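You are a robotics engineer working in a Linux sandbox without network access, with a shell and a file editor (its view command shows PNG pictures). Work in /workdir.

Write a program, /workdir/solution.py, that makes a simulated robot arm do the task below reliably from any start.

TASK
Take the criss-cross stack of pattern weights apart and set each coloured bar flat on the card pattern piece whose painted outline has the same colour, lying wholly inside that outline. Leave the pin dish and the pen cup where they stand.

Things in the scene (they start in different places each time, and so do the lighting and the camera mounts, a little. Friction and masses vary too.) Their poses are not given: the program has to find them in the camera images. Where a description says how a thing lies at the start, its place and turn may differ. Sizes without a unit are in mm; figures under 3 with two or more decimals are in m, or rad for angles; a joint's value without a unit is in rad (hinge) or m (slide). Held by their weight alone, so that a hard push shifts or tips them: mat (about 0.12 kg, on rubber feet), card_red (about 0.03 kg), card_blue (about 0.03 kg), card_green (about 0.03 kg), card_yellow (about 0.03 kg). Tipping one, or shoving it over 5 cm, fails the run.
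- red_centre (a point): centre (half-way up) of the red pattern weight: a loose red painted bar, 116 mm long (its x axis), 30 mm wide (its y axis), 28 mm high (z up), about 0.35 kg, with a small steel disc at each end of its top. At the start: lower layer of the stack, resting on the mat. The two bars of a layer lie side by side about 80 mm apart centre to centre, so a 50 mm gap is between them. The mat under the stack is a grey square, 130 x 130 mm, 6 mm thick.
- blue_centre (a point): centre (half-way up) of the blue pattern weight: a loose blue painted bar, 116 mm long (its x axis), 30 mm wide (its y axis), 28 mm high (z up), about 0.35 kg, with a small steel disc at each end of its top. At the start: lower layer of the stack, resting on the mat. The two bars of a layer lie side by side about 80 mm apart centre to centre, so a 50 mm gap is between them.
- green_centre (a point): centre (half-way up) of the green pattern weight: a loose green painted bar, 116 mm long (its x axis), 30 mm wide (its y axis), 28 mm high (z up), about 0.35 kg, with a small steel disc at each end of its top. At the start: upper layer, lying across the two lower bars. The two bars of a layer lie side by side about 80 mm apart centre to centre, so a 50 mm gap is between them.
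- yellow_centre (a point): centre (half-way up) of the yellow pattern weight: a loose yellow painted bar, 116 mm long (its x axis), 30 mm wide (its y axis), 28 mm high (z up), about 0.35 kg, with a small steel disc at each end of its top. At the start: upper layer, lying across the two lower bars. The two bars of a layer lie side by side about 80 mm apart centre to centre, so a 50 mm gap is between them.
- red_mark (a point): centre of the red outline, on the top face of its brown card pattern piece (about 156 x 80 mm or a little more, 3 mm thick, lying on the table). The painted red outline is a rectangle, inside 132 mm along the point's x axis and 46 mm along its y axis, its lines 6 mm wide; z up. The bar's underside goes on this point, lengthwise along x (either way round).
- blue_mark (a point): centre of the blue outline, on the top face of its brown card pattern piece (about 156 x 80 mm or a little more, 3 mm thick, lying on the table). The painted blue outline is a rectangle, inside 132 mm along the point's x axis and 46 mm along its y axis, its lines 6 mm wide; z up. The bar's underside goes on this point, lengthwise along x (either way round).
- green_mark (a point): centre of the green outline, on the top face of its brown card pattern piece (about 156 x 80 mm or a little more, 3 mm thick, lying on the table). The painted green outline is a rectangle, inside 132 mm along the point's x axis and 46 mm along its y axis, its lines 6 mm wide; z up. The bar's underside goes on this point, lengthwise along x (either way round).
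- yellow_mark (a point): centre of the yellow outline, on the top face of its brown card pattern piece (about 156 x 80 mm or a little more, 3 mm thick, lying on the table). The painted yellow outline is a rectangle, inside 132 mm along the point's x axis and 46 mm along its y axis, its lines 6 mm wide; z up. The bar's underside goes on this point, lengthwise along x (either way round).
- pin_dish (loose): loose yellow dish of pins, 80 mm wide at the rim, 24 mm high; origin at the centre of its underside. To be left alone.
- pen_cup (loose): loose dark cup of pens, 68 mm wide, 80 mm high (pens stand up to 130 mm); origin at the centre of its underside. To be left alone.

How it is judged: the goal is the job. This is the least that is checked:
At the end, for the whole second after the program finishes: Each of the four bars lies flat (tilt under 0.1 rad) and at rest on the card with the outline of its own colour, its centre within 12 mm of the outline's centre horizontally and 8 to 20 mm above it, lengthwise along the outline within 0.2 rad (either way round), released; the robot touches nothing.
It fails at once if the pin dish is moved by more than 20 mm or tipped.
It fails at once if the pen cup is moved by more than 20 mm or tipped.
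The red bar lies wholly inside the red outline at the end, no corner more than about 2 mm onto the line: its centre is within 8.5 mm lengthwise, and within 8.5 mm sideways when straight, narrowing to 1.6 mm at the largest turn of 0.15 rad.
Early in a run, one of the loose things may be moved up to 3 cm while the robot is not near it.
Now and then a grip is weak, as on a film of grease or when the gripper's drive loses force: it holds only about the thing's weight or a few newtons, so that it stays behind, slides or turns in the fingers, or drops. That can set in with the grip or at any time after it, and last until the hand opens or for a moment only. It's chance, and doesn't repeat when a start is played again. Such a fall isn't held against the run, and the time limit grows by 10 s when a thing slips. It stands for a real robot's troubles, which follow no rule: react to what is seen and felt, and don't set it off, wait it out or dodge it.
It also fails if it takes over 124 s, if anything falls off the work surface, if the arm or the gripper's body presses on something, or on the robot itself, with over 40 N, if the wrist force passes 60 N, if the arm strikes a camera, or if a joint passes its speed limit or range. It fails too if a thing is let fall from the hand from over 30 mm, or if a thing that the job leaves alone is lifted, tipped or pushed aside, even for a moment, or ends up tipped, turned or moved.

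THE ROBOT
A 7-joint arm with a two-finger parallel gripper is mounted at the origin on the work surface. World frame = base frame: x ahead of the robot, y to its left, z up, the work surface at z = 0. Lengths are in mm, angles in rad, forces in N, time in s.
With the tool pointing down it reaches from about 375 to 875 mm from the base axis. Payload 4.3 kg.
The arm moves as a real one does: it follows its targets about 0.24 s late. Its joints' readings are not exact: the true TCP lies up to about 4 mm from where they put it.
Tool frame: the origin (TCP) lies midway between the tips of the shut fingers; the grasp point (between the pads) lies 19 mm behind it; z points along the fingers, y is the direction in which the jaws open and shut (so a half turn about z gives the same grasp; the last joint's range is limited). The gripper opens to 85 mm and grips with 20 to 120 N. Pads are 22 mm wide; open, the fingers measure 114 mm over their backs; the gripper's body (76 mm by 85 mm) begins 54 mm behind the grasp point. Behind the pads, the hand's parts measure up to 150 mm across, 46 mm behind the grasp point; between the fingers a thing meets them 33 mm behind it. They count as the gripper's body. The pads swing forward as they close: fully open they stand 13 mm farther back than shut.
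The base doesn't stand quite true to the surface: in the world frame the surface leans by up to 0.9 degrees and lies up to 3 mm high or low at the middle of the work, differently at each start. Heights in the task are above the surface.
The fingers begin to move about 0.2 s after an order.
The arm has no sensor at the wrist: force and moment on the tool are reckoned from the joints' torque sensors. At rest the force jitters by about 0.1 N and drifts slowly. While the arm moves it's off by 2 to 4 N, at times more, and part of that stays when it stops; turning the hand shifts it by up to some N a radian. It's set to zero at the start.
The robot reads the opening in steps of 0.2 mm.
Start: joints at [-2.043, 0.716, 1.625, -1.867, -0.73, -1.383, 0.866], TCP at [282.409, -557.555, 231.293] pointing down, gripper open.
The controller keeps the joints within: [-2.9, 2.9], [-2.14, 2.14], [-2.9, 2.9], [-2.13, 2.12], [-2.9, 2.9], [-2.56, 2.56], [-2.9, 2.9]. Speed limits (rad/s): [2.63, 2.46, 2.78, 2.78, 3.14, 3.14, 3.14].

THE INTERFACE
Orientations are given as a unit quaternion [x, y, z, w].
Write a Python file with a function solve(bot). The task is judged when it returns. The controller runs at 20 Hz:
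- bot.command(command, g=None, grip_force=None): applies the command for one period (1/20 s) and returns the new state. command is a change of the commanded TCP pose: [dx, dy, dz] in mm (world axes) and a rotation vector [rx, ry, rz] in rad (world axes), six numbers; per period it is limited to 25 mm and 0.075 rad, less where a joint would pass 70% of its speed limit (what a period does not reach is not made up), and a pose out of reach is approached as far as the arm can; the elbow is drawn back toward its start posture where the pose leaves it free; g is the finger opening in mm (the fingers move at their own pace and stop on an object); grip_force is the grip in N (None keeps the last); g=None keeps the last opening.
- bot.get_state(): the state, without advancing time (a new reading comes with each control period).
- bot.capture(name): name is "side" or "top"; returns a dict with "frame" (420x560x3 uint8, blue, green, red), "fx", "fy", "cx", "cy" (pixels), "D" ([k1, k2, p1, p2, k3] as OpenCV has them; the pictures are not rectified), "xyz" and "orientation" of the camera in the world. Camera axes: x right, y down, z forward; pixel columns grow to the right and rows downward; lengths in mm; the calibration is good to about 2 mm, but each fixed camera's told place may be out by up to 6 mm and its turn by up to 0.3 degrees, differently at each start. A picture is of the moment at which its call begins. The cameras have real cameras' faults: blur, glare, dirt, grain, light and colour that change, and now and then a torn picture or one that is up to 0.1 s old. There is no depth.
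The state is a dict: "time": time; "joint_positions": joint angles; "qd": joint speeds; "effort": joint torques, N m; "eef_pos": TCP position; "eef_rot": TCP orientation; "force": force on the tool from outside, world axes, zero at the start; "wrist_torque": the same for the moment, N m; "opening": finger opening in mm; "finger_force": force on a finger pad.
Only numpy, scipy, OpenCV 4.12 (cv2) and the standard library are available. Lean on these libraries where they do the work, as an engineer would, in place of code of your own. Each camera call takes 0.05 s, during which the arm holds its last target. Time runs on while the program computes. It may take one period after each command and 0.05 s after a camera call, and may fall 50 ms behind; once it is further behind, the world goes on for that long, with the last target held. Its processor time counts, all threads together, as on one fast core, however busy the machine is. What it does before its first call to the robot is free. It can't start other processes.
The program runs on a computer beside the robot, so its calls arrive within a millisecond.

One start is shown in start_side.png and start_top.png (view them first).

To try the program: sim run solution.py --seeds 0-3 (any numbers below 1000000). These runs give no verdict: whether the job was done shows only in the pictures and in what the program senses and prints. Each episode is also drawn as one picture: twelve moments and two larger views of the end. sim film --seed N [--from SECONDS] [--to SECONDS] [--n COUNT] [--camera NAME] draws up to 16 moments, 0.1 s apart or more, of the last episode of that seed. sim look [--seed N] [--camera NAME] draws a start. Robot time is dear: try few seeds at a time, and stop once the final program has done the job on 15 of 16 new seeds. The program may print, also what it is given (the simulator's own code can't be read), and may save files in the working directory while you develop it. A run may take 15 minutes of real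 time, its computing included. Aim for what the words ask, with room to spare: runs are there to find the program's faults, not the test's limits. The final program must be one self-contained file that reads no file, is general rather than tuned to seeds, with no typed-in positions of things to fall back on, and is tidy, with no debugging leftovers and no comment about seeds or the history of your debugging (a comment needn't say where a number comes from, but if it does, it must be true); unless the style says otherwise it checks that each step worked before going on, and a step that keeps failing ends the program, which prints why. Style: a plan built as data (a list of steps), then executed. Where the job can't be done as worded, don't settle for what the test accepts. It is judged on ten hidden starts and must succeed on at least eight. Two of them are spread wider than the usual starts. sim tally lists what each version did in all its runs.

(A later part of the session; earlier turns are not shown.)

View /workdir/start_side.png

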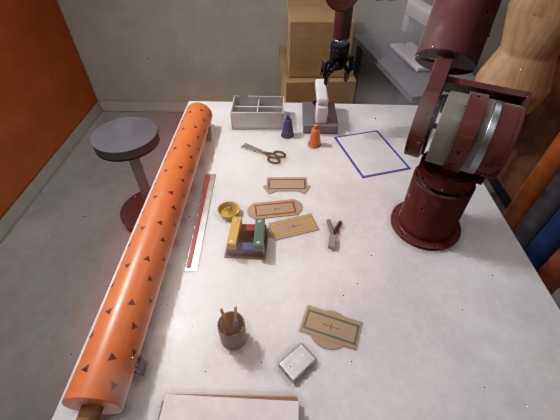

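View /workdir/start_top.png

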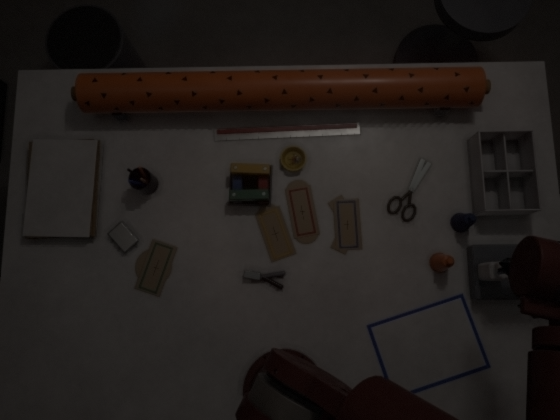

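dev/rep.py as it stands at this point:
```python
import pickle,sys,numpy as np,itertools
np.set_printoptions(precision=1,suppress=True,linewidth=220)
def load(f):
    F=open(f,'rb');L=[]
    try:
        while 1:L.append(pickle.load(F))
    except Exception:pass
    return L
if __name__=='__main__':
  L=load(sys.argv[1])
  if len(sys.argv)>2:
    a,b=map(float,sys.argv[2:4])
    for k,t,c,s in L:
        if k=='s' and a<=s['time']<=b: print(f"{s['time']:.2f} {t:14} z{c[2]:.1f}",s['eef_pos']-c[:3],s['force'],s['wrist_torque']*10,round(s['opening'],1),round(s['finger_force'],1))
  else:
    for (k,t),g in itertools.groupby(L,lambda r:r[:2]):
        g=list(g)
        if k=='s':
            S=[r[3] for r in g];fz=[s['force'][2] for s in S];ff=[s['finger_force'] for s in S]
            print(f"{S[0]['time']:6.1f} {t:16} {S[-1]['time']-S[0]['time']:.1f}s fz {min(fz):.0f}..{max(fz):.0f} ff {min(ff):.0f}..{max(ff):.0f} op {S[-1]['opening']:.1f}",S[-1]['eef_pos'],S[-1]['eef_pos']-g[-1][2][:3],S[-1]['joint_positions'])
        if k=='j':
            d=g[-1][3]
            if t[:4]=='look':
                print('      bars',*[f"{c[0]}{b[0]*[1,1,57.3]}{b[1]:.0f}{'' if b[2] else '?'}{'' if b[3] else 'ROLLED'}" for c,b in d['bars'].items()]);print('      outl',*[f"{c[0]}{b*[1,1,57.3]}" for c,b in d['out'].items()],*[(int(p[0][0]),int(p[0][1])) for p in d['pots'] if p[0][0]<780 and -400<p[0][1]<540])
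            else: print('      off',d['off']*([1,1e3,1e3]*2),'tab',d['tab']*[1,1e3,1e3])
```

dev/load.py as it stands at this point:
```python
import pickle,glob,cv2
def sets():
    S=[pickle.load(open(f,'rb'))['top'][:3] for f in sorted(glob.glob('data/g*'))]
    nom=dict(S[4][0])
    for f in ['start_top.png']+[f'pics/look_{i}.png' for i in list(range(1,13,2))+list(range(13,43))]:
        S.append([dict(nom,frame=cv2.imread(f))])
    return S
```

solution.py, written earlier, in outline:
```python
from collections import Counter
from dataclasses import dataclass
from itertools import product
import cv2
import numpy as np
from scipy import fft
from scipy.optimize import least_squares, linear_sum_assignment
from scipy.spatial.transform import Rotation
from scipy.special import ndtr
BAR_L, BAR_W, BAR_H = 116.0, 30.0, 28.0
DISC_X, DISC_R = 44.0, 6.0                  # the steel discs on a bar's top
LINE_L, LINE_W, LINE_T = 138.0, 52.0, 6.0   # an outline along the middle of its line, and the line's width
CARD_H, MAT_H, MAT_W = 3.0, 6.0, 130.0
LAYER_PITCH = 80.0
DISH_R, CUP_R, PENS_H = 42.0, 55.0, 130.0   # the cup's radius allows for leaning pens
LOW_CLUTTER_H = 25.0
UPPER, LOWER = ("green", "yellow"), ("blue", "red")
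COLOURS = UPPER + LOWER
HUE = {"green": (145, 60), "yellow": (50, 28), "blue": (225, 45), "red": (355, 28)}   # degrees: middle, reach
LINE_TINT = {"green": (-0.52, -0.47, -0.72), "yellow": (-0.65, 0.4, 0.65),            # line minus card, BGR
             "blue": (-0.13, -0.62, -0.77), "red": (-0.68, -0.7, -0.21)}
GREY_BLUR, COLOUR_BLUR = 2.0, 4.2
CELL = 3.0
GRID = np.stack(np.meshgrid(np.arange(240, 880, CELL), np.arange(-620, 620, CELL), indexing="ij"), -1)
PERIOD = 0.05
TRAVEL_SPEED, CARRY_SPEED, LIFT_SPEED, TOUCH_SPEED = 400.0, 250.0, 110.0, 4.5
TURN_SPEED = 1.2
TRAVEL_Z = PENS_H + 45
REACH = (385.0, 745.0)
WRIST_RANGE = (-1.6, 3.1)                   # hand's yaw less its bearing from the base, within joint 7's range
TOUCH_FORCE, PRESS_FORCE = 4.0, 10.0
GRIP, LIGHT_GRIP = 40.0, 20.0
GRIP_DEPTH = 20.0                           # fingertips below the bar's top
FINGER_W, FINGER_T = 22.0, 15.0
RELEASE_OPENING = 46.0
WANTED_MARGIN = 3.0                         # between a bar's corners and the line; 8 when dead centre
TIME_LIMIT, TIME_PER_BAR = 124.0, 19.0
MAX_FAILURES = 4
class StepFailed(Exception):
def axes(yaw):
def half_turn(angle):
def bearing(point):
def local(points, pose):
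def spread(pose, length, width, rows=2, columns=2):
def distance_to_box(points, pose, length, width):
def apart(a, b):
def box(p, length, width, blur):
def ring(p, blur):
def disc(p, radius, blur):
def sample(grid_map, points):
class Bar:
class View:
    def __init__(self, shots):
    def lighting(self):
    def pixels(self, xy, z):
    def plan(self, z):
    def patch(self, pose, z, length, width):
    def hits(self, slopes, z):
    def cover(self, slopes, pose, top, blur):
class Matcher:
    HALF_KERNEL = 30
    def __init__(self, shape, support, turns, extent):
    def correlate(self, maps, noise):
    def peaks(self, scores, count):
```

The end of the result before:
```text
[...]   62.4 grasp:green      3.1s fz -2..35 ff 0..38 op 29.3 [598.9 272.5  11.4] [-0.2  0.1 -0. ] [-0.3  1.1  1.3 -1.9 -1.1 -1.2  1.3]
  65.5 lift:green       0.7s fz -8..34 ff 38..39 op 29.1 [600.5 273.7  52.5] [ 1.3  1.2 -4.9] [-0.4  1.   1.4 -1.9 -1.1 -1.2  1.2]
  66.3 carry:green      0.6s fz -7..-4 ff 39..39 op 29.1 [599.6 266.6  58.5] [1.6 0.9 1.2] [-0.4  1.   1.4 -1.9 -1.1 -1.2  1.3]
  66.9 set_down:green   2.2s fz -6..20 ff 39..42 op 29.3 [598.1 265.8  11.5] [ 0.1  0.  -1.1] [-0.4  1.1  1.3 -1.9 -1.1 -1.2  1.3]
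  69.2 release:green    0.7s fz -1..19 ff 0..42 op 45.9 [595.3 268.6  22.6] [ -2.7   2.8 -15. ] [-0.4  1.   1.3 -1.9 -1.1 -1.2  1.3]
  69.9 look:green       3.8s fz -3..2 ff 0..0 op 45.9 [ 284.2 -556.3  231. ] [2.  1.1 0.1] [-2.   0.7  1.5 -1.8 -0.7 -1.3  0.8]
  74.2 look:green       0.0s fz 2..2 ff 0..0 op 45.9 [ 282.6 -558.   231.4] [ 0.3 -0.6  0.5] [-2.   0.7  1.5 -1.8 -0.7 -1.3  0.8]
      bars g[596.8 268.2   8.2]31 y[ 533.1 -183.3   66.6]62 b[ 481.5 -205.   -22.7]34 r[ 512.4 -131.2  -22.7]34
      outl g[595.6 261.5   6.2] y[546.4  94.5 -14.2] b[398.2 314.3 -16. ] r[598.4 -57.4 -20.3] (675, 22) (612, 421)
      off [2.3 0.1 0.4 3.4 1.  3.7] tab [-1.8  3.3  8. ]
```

```bash
cd /workdir; cat > dev/looks.py <<'E'
import sys;sys.path[:0]=['.','dev']
from solution import *
from rep import load
def looks(f):
    L=load(f);C=[r[3] for r in L if r[0]=='c' and r[2]=='top'];J=[r[3] for r in L if r[0]=='j' and r[1][:4]=='look']
    return [(C[3*i:3*i+3],j) for i,j in enumerate(J)]
if __name__=='__main__':
  outs=[]
  for f in sys.argv[1:]:
    for c,j in looks(f)[:6]:
        v=View(c);k=4
        im=cv2.resize((v.image*200).clip(0,255).astype('uint8'),None,fx=k,fy=k,interpolation=cv2.INTER_CUBIC)
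        def draw(p,z,L,W,col): cv2.polylines(im,[(((v.pixels(spread(p,L,W)[[0,1,3,2]],z)+.5)*k-.5)*16).astype(np.int32)],True,col,1,cv2.LINE_AA,4)
        for b in j['bars'].values(): draw(b[0],b[1],116,30,(255,0,255))
        for o in j['out'].values(): draw(o,3,138,52,(0,0,0))
        outs.append(im[135*k:285*k,150*k:425*k])
  if len(outs)%2: outs.append(outs[0]*0)
  cv2.imwrite('/tmp/a.png',np.vstack([np.hstack(outs[i:i+2]) for i in range(0,len(outs),2)]))
E
python3 dev/looks.py data/r2182358_9618.pk; cp /tmp/a.png /tmp/b.png; python3 dev/looks.py data/r2182365_9621.pk; python3 dev/rep.py data/r2182365_9621.pk 44 55 | awk 'NR%2==0 || /set_down|release/'
```

View /tmp/b.png

View /tmp/a.png

```text
44.08 approach:green z176.8 [-53.9 -72.2  16.1] [ 1.6 -1.8 -1.4] [ 1.1 -0.2  1.6] 50.0 0.0
44.17 approach:green z175.2 [-50.3 -76.1  10. ] [ 1.1 -0.6 -1.2] [ 0.4 -0.2  0.7] 50.0 0.0
44.27 approach:green z175.0 [-45.3 -79.3   5.5] [ 0.8 -1.2  0.1] [0.4 0.2 0.9] 50.0 0.0
44.38 approach:green z175.0 [-40.1 -82.1   2.4] [-0.1 -0.2 -0.4] [ 0.1 -0.5 -0.1] 50.0 0.0
44.48 approach:green z175.0 [-35.4 -84.6  -0. ] [ 0.1 -1.9 -0.3] [ 0.8 -0.3  0.8] 50.0 0.0
44.58 approach:green z175.0 [-31.9 -86.9  -1.6] [ 0.2 -0.2  0.7] [-0.7  0.3  0.1] 50.0 0.0
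44.67 approach:green z175.0 [-27.3 -88.1  -2.3] [ 0.4 -1.2 -0.3] [ 0.6 -0.   0.8] 50.0 0.0
44.77 approach:green z175.0 [-21.7 -89.5  -2.3] [1.  0.3 0.3] [-0.4  0.2  0.3] 50.0 0.0
44.88 approach:green z175.0 [-15.9 -90.7  -2.2] [-0.1  0.1 -0.4] [ 0.2 -0.4 -0.2] 50.0 0.0
44.98 approach:green z175.0 [-10.2 -91.6  -2.2] [-0.2 -0.1 -0.3] [ 0.  -0.4 -0.3] 50.0 0.0
45.08 approach:green z175.0 [ -4.5 -92.   -2.3] [ 0.9  1.9 -0.6] [-0.5 -0.  -0.1] 50.0 0.0
45.17 approach:green z175.0 [  1.2 -92.1  -2.3] [-0.1  2.  -0.9] [-0.3 -0.5 -0.7] 50.0 0.0
45.27 approach:green z175.0 [  6.8 -91.9  -2.3] [ 0.7 -0.9 -0.3] [0.6 0.  0.5] 50.0 0.0
45.38 approach:green z175.0 [ 12.5 -91.3  -2.2] [-0.1  1.  -1.9] [ 1.  -0.6 -0.4] 50.0 0.0
45.48 approach:green z173.9 [ 17.6 -89.4  -1.2] [-1.   1.4 -0.9] [ 0.  -0.6 -1. ] 50.0 0.0
45.58 approach:green z166.3 [ 19.8 -81.4   6.3] [ 0.7  0.5 -0.3] [0.3 0.1 0.3] 50.0 0.0
45.67 approach:green z145.8 [ 17.2 -62.6  25.3] [-0.5  2.2 -0.2] [ 0.  -0.2 -0.5] 50.0 0.0
45.77 approach:green z113.4 [ 11.4 -38.1  51.9] [-0.3  2.   0.2] [0.7 0.9 0.4] 50.0 0.0
45.88 approach:green z80.3 [  8.3 -16.8  69.4] [-1.2  4.1  0.8] [-0.2 -0.3 -0.8] 50.0 0.0
45.98 approach:green z58.6 [ 5.5 -6.2 64.4] [ 0.1  0.9 -0.8] [1.3 0.2 0. ] 50.0 0.0
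46.08 approach:green z50.0 [ 1.9 -3.  43.4] [-0.   1.9 -0.1] [-1.1  0.2  0.1] 50.0 0.0
46.17 approach:green z48.8 [-0.9 -1.7 21.8] [-0.5  1.4 -1.4] [-0.4  0.  -0.3] 50.0 0.0
46.27 approach:green z48.8 [-1.6 -0.3  9.3] [-0.5  1.8 -2.5] [ 0.6  0.  -0.2] 50.0 0.0
46.38 approach:green z48.8 [-0.2  0.2  5.3] [-0.3  3.3  0.3] [-1.7 -0.1 -0.1] 50.0 0.0
46.48 approach:green z48.8 [1.  0.1 4. ] [1.6 2.  1.3] [-1.9  0.6  1.2] 50.0 0.0
46.58 approach:green z48.8 [ 1.1 -0.2  2.8] [-0.3  1.9 -1.3] [ 0.1 -0.1 -0.3] 50.0 0.0
46.67 grasp:green    z48.5 [ 0.8 -0.4  2.1] [-0.6  1.9 -1.1] [-0.1 -0.2 -0.4] 50.0 0.0
46.77 grasp:green    z45.0 [ 0.6 -0.3  4.9] [-0.9  2.  -0.6] [-0.5 -0.2 -0.6] 50.0 0.0
46.88 grasp:green    z38.3 [ 0.9 -0.1 10.7] [0.7 2.1 0.3] [-1.   0.4  0.5] 50.0 0.0
46.98 grasp:green    z32.9 [ 1.4 -0.  13.1] [-0.6 -0.2  0.9] [-0.3 -0.3 -0.5] 50.0 0.0
47.08 grasp:green    z31.5 [ 0.8 -0.3  8.7] [-0.8  1.5 -0. ] [-0.7 -0.3 -0.6] 50.0 0.0
47.17 grasp:green    z31.5 [-0.5 -0.5  3. ] [-2.4  1.2 -2. ] [ 0.6 -0.8 -1.8] 50.0 0.0
47.27 grasp:green    z31.3 [-1.1 -0.2  0.6] [-0.1  1.4 -0. ] [-0.9  0.1 -0. ] 50.0 0.0
47.38 grasp:green    z30.8 [-0.8  0.3  0.6] [ 0.6 -0.2  1.1] [-0.8  0.2  0.4] 50.0 0.0
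47.48 grasp:green    z30.4 [-0.6  0.5  0.8] [0.2 0.4 1.1] [-1.   0.1  0.2] 50.0 0.0
47.58 grasp:green    z29.9 [-0.5  0.2  0.7] [-0.3  0.6  0.6] [-0.7 -0.1 -0.1] 50.0 0.0
47.67 grasp:green    z29.5 [-0.4 -0.1  0.6] [0.  1.  0.3] [-0.7  0.1  0.1] 50.0 0.0
47.77 grasp:green    z29.0 [-0.4 -0.1  0.6] [-0.4  1.   0.5] [-0.8 -0.1 -0.3] 50.0 0.0
47.88 grasp:green    z28.6 [-0.4  0.   0.7] [0.1 1.9 0.2] [-0.9  0.1  0.1] 50.0 0.0
47.98 grasp:green    z28.1 [-0.3  0.   0.8] [1.2 1.9 0.3] [-1.1  0.5  0.9] 50.0 0.0
48.08 grasp:green    z27.7 [-0.3 -0.   0.8] [0.8 1.7 0.3] [-0.9  0.4  0.6] 50.0 0.0
48.17 grasp:green    z27.2 [-0.2 -0.1  0.9] [1.  1.2 0.6] [-1.1  0.4  0.8] 50.0 0.0
48.27 grasp:green    z26.8 [-0.2 -0.1  1. ] [ 1.5  1.6 -0.5] [-0.3  0.6  1.1] 50.0 0.0
48.38 grasp:green    z26.3 [-0.1 -0.1  1.2] [ 1.   1.3 -0.4] [-0.2  0.4  0.8] 50.0 0.0
48.48 grasp:green    z25.9 [-0.  -0.2  1.3] [1.3 1.  0.5] [-0.8  0.5  1. ] 50.0 0.0
48.58 grasp:green    z25.4 [ 0.1 -0.2  1.4] [1.2 0.5 1. ] [-1.   0.6  1. ] 50.0 0.0
48.67 grasp:green    z25.0 [ 0.1 -0.2  1.5] [0.6 0.4 0. ] [-0.1  0.3  0.4] 50.0 0.0
48.77 grasp:green    z24.5 [ 0.  -0.2  1.4] [ 0.7  1.6 -0.1] [-0.6  0.4  0.6] 50.0 0.0
48.88 grasp:green    z24.0 [-0.2 -0.1  1.2] [0.2 1.3 0.1] [-0.6  0.2  0.2] 50.0 0.0
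48.98 grasp:green    z20.9 [-0.3 -0.1  3.5] [0.5 2.7 0.4] [-1.4  0.2  0.4] 50.0 0.0
49.08 grasp:green    z16.4 [-0.2  0.   6.9] [-0.1  1.6 -0.5] [-0.3  0.1  0.1] 50.0 0.0
49.17 grasp:green    z12.5 [0.1 0.  8.3] [ 0.5  1.4 -0.6] [-0.1  0.3  0.3] 50.0 0.0
49.27 grasp:green    z11.4 [ 0.1 -0.1  5.7] [-0.3  2.  -0.6] [-0.4 -0.1 -0.2] 50.0 0.0
49.38 grasp:green    z11.4 [-0.4 -0.3  2.1] [-0.2  0.4 -1. ] [ 0.3 -0.  -0.1] 50.0 0.0
49.48 grasp:green    z11.4 [-0.7 -0.1  0.3] [ 0.3 -0.2 -2.5] [1.9 0.3 0.2] 50.0 0.0
49.58 grasp:green    z11.4 [-0.4  0.2  0.1] [ 0.3  0.9 -0.6] [0.1 0.3 0.2] 50.0 0.0
49.67 grasp:green    z11.4 [-0.3  0.2  0. ] [ 0.4  0.9 -0.1] [-0.8 -0.2  0.1] 36.7 0.2
49.77 grasp:green    z11.4 [-0.1  0.1  0. ] [-5.9 -2.1 31.6] [-5.9 10.7  0.3] 29.3 37.9
49.88 lift:green     z13.0 [-0.1  0.1 -1.5] [-5.3 -3.9 33.3] [-10.3   9.3   0.3] 29.3 38.1
49.98 lift:green     z20.0 [-0.1  0.1 -8.5] [-5.4 -3.8 32.8] [-9.7  9.7  0.4] 29.3 38.0
50.08 lift:green     z30.7 [  0.2  -0.1 -18.6] [-0.2  1.9 -5.3] [-0.  -1.2 -0.3] 29.3 39.3
50.17 lift:green     z41.7 [ -1.4   1.1 -25.8] [-0.3  2.1 -5.7] [-0.3 -0.6 -0.2] 29.3 39.3
50.27 lift:green     z51.6 [ -3.2   2.5 -25.9] [-1.4  3.1 -6. ] [ 0.1 -0.5 -0.7] 29.3 39.3
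50.38 lift:green     z56.7 [ -2.2   2.7 -18.3] [-1.   2.8 -4.5] [-0.3 -0.5 -0.5] 29.3 39.3
50.48 lift:green     z57.4 [ 0.   1.9 -8.5] [ 0.2  1.3 -4.3] [ 0.4 -0.3  0.1] 29.3 39.3
50.58 carry:green    z57.4 [ 1.4  0.4 -3. ] [ 0.3  1.4 -5.2] [ 0.7 -0.5  0.2] 29.3 39.3
50.67 carry:green    z57.4 [ 1.1  0.6 -1.7] [ 0.7  0.5 -5.7] [ 0.9 -0.3  0.5] 29.3 39.3
50.77 carry:green    z57.4 [ 0.6  2.9 -1.6] [ 1.   2.2 -5.4] [0.2 0.1 0.8] 29.3 39.3
50.88 carry:green    z57.4 [ 0.8  4.8 -1.2] [ 0.5  2.7 -5.3] [ 0.1 -0.1  0.5] 29.3 39.3
50.98 carry:green    z57.4 [ 2.1  3.9 -0.2] [ 0.   3.1 -3.7] [-1.2 -0.7 -0. ] 29.3 39.3
51.08 carry:green    z57.4 [2.5 1.2 0.6] [-0.6  3.  -3.7] [-1.6 -1.1 -0.6] 29.3 39.4
51.17 set_down:green z57.2 [ 1.3 -0.9  0.6] [-0.6  3.6 -5.1] [-1.3 -0.6 -0.4] 29.3 39.4
51.23 set_down:green z56.5 [ 0.7 -0.9  1.1] [-0.1  3.  -5.6] [-0.3 -0.3  0.1] 29.3 39.4
51.27 set_down:green z55.0 [ 0.3 -0.6  2.5] [ 0.   3.1 -6.7] [ 0.7 -0.4  0.1] 29.3 39.4
51.33 set_down:green z52.7 [ 0.2 -0.3  4.7] [-0.7  3.2 -6. ] [ 0.3 -0.6 -0.5] 29.3 39.4
51.38 set_down:green z49.9 [0.2 0.  7.5] [ 0.7  2.9 -5.7] [ 0.1 -0.1  0.6] 29.3 39.4
51.42 set_down:green z46.9 [ 0.2  0.4 10.5] [ 1.   1.3 -4.7] [-0.1 -0.2  0.7] 29.3 39.4
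51.48 set_down:green z43.9 [ 0.2  1.  13.1] [ 1.4  1.1 -2.6] [-0.7  0.5  1.2] 29.3 39.4
51.52 set_down:green z40.9 [ 0.6  1.  14.9] [ 2.4  2.8 -3.4] [-0.5  0.8  2. ] 29.3 39.4
51.58 set_down:green z37.9 [ 1.4  0.1 15.6] [ 0.9  0.4 -4.1] [ 0.4 -0.3  0.6] 29.3 39.4
51.62 set_down:green z34.9 [ 1.9 -1.  15.4] [-1.   1.7 -3.4] [-1.3 -1.3 -1. ] 29.3 39.4
51.67 set_down:green z31.9 [ 1.7 -2.  14.7] [-1.1  0.9 -4.2] [-0.6 -1.3 -1. ] 29.3 39.4
51.73 set_down:green z28.9 [ 1.1 -2.4 13.7] [-1.2  1.  -4.7] [-0.5 -1.1 -0.9] 29.3 39.4
51.77 set_down:green z25.9 [ 0.4 -2.2 13. ] [-1.4  0.9 -4. ] [-0.8 -0.9 -1. ] 29.3 39.4
51.83 set_down:green z22.9 [-0.1 -1.6 12.7] [-0.8  2.3 -5.1] [-0.4 -0.6 -0.5] 29.3 39.4
51.88 set_down:green z20.1 [-0.3 -0.9 12.4] [-0.5  3.  -4.8] [-0.7 -0.5 -0.2] 29.3 39.3
51.92 set_down:green z17.9 [-0.4 -0.2 11.9] [-0.2  1.1 -2.9] [-1.2 -0.5 -0.1] 29.3 39.3
51.98 set_down:green z16.5 [-0.3  0.2 10.6] [ 0.3  1.3 -2.8] [-1.3 -0.4  0.2] 29.3 39.3
52.02 set_down:green z15.8 [-0.3  0.3  8.7] [ 0.9  2.2 -4.2] [-0.8 -0.2  0.7] 29.3 39.3
52.08 set_down:green z15.7 [-0.3  0.3  6.4] [ 1.7  2.4 -3.7] [-1.3  0.1  1.1] 29.3 39.3
52.12 set_down:green z15.7 [-0.3  0.1  4.3] [ 2.   1.7 -3.7] [-1.2  0.3  1.5] 29.3 39.3
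52.17 set_down:green z15.7 [-0.4 -0.   2.7] [ 1.4  2.9 -4.2] [-1.4  0.1  1.1] 29.3 39.3
52.23 set_down:green z15.7 [-0.5 -0.1  1.6] [ 0.6  2.5 -4.7] [-0.8 -0.2  0.5] 29.3 39.3
52.27 set_down:green z15.5 [-0.4 -0.1  1.3] [ 1.1  1.7 -4.3] [-0.8  0.   0.8] 29.3 39.3
52.33 set_down:green z15.2 [-0.2  0.   1.3] [-0.3  1.5 -4.2] [-0.7 -0.5 -0.2] 29.3 39.3
52.38 set_down:green z15.0 [-0.   0.1  1.4] [ 0.4  1.4 -4.6] [-0.1 -0.3  0.3] 29.3 39.3
52.42 set_down:green z14.8 [0.2 0.2 1.6] [ 0.4  1.7 -4.8] [-0.2 -0.4  0.3] 29.3 39.3
52.48 set_down:green z14.6 [0.3 0.1 1.7] [ 0.1  1.7 -4. ] [-0.7 -0.5  0.1] 29.3 39.3
52.52 set_down:green z14.3 [0.4 0.  1.7] [ 0.4  1.2 -4.1] [-0.4 -0.5  0.2] 29.3 39.3
52.58 set_down:green z14.1 [ 0.4 -0.   1.6] [-0.   2.  -4.6] [-0.5 -0.5 -0. ] 29.3 39.3
52.62 set_down:green z13.9 [ 0.3 -0.1  1.4] [ 0.1  2.  -4.8] [-0.4 -0.5 -0. ] 29.3 39.3
52.67 set_down:green z13.7 [ 0.2 -0.1  1.3] [-0.   1.3 -4.9] [-0.  -0.5  0.1] 29.3 39.3
52.73 set_down:green z13.4 [ 0.2 -0.1  1.1] [-0.4  0.5 -4.5] [ 0.1 -0.7 -0.4] 29.3 39.3
52.77 set_down:green z13.2 [ 0.1 -0.   1. ] [-0.7  0.6 -4.4] [-0.  -0.7 -0.5] 29.3 39.3
52.83 set_down:green z13.0 [0.1 0.  1. ] [-0.9  0.4 -5.1] [ 0.6 -0.8 -0.7] 29.3 39.3
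52.88 set_down:green z12.8 [0.1 0.  1. ] [-0.8  0.3 -4.6] [ 0.3 -0.7 -0.6] 29.3 39.3
52.92 set_down:green z12.5 [0.1 0.  1. ] [-0.9  0.3 -5. ] [ 0.6 -0.8 -0.7] 29.3 39.3
52.98 set_down:green z12.3 [0.1 0.  1. ] [-1.5  0.2 -4.1] [ 0.  -1.1 -1.1] 29.3 39.3
53.02 set_down:green z12.1 [0.1 0.  1. ] [-0.9  0.2 -4.3] [ 0.1 -0.8 -0.7] 29.3 39.3
53.08 set_down:green z11.9 [0.1 0.  1. ] [-0.8  0.5 -4.6] [ 0.2 -0.8 -0.7] 29.3 39.3
53.12 set_down:green z11.6 [0.1 0.  1. ] [-0.8  1.3 -4.6] [-0.3 -0.8 -0.7] 29.3 39.3
53.17 set_down:green z11.4 [-0.1 -0.   0.9] [-0.5  0.8 -5.1] [ 0.4 -0.7 -0.3] 29.3 39.3
53.23 set_down:green z11.2 [-0.2 -0.1  0.9] [-0.3  0.9 -4.9] [ 0.2 -0.5 -0.1] 29.3 39.3
53.27 set_down:green z11.0 [-0.3 -0.1  0.8] [-0.5  1.2 -5.4] [ 0.6 -0.6 -0.4] 29.3 39.4
53.33 set_down:green z10.7 [-0.3 -0.1  0.8] [-1.   2.1 -3. ] [-0.5 -0.7 -0.8] 29.3 39.6
53.38 set_down:green z10.5 [-0.3 -0.   1. ] [-4.5 -0.3 16.5] [-3.1  6.  -0.7] 29.3 41.9
53.42 set_down:green z12.5 [-0.2  0.  -1. ] [-4.4 -0.2 18.7] [-2.4  7.4 -0.3] 29.3 42.2
53.48 release:green  z12.5 [-0.1  0.1 -1. ] [-4.2 -0.2 16.2] [-1.7  6.6 -0.6] 29.3 41.9
53.52 release:green  z12.5 [-0.1  0.1 -1. ] [-4.2 -0.1 16.2] [-1.5  6.6 -0.5] 29.3 41.9
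53.58 release:green  z12.5 [-0.1  0.  -1. ] [-4.2 -0.  16.3] [-1.6  6.6 -0.5] 29.3 41.9
53.62 release:green  z12.5 [-0.1  0.  -1. ] [-4.3 -0.  16.3] [-1.6  6.5 -0.5] 29.3 41.9
53.67 release:green  z12.5 [-0.1  0.  -1. ] [-0.9  2.1 -1. ] [ 0.3 -0.5 -0.8] 35.2 0.0
53.73 release:green  z12.5 [-0.1  0.  -1. ] [-0.6  1.8 -1.1] [ 0.2 -0.3 -0.5] 42.6 0.0
53.77 release:green  z12.5 [-0.1  0.  -1.1] [-0.7  2.1 -1.1] [-0.1 -0.2 -0.5] 45.9 0.0
53.83 release:green  z13.2 [-0.1  0.  -1.8] [-0.6  2.1 -1.2] [-0.  -0.1 -0.5] 45.9 0.0
53.88 release:green  z16.0 [-0.1  0.  -4.6] [-0.6  2.1 -1.1] [-0.1 -0.2 -0.4] 45.9 0.0
53.92 release:green  z20.7 [-0.1  0.  -9.3] [-0.6  2.  -1. ] [-0.1 -0.2 -0.5] 45.9 0.0
53.98 release:green  z26.2 [ -0.2   0.  -14.8] [-0.4  1.7 -1.2] [-0.  -0.3 -0.3] 45.9 0.0
54.02 release:green  z31.4 [ -0.9   0.3 -19.3] [-0.1  0.9 -1.3] [-0.1 -0.2 -0.2] 45.9 0.0
54.08 release:green  z35.2 [ -2.    1.5 -21.2] [-0.6  1.4 -0.3] [-0.9 -0.1 -0.4] 45.9 0.0
54.12 release:green  z37.1 [ -2.8   2.4 -19.5] [-1.2  0.4 -1.2] [ 0.6 -0.2 -0.8] 45.9 0.0
54.17 release:green  z37.5 [ -3.1   2.7 -15.3] [-0.8  2.3 -0.9] [-0.3 -0.  -0.4] 45.9 0.0
54.27 look:green     z39.1 [-1.7  2.8 -7.7] [-1.   2.6  1.2] [-1.4 -0.3 -0.7] 45.9 0.0
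54.38 look:green     z49.0 [ -0.5   1.5 -12.5] [ 0.5  0.7 -1.5] [1.1 0.1 0.3] 45.9 0.0
54.48 look:green     z72.5 [ -1.6  -0.7 -33. ] [ 0.2  1.1 -1.3] [-0.1  0.   0.1] 45.9 0.0
54.58 look:green     z107.3 [ -3.   -1.  -58.6] [-0.  -0.5 -1.2] [-0.1  0.2  0.1] 45.9 0.0
54.67 look:green     z141.6 [ -4.5   4.6 -71.9] [ 0.2 -0.3 -3.6] [2.2 0.2 0.1] 45.9 0.0
54.77 look:green     z164.3 [ -8.1  20.4 -64.8] [-0.8  2.1 -1.1] [ 0.2 -0.1 -0.5] 45.9 0.0
54.88 look:green     z173.5 [-13.5  44.5 -43.1] [ 0.   2.  -0.8] [1.3 0.4 0.3] 45.9 0.0
54.98 look:green     z175.0 [-17.5  67.5 -20.7] [-2.   2.3  0.9] [ 0.3 -0.5 -1.3] 45.9 0.0
```

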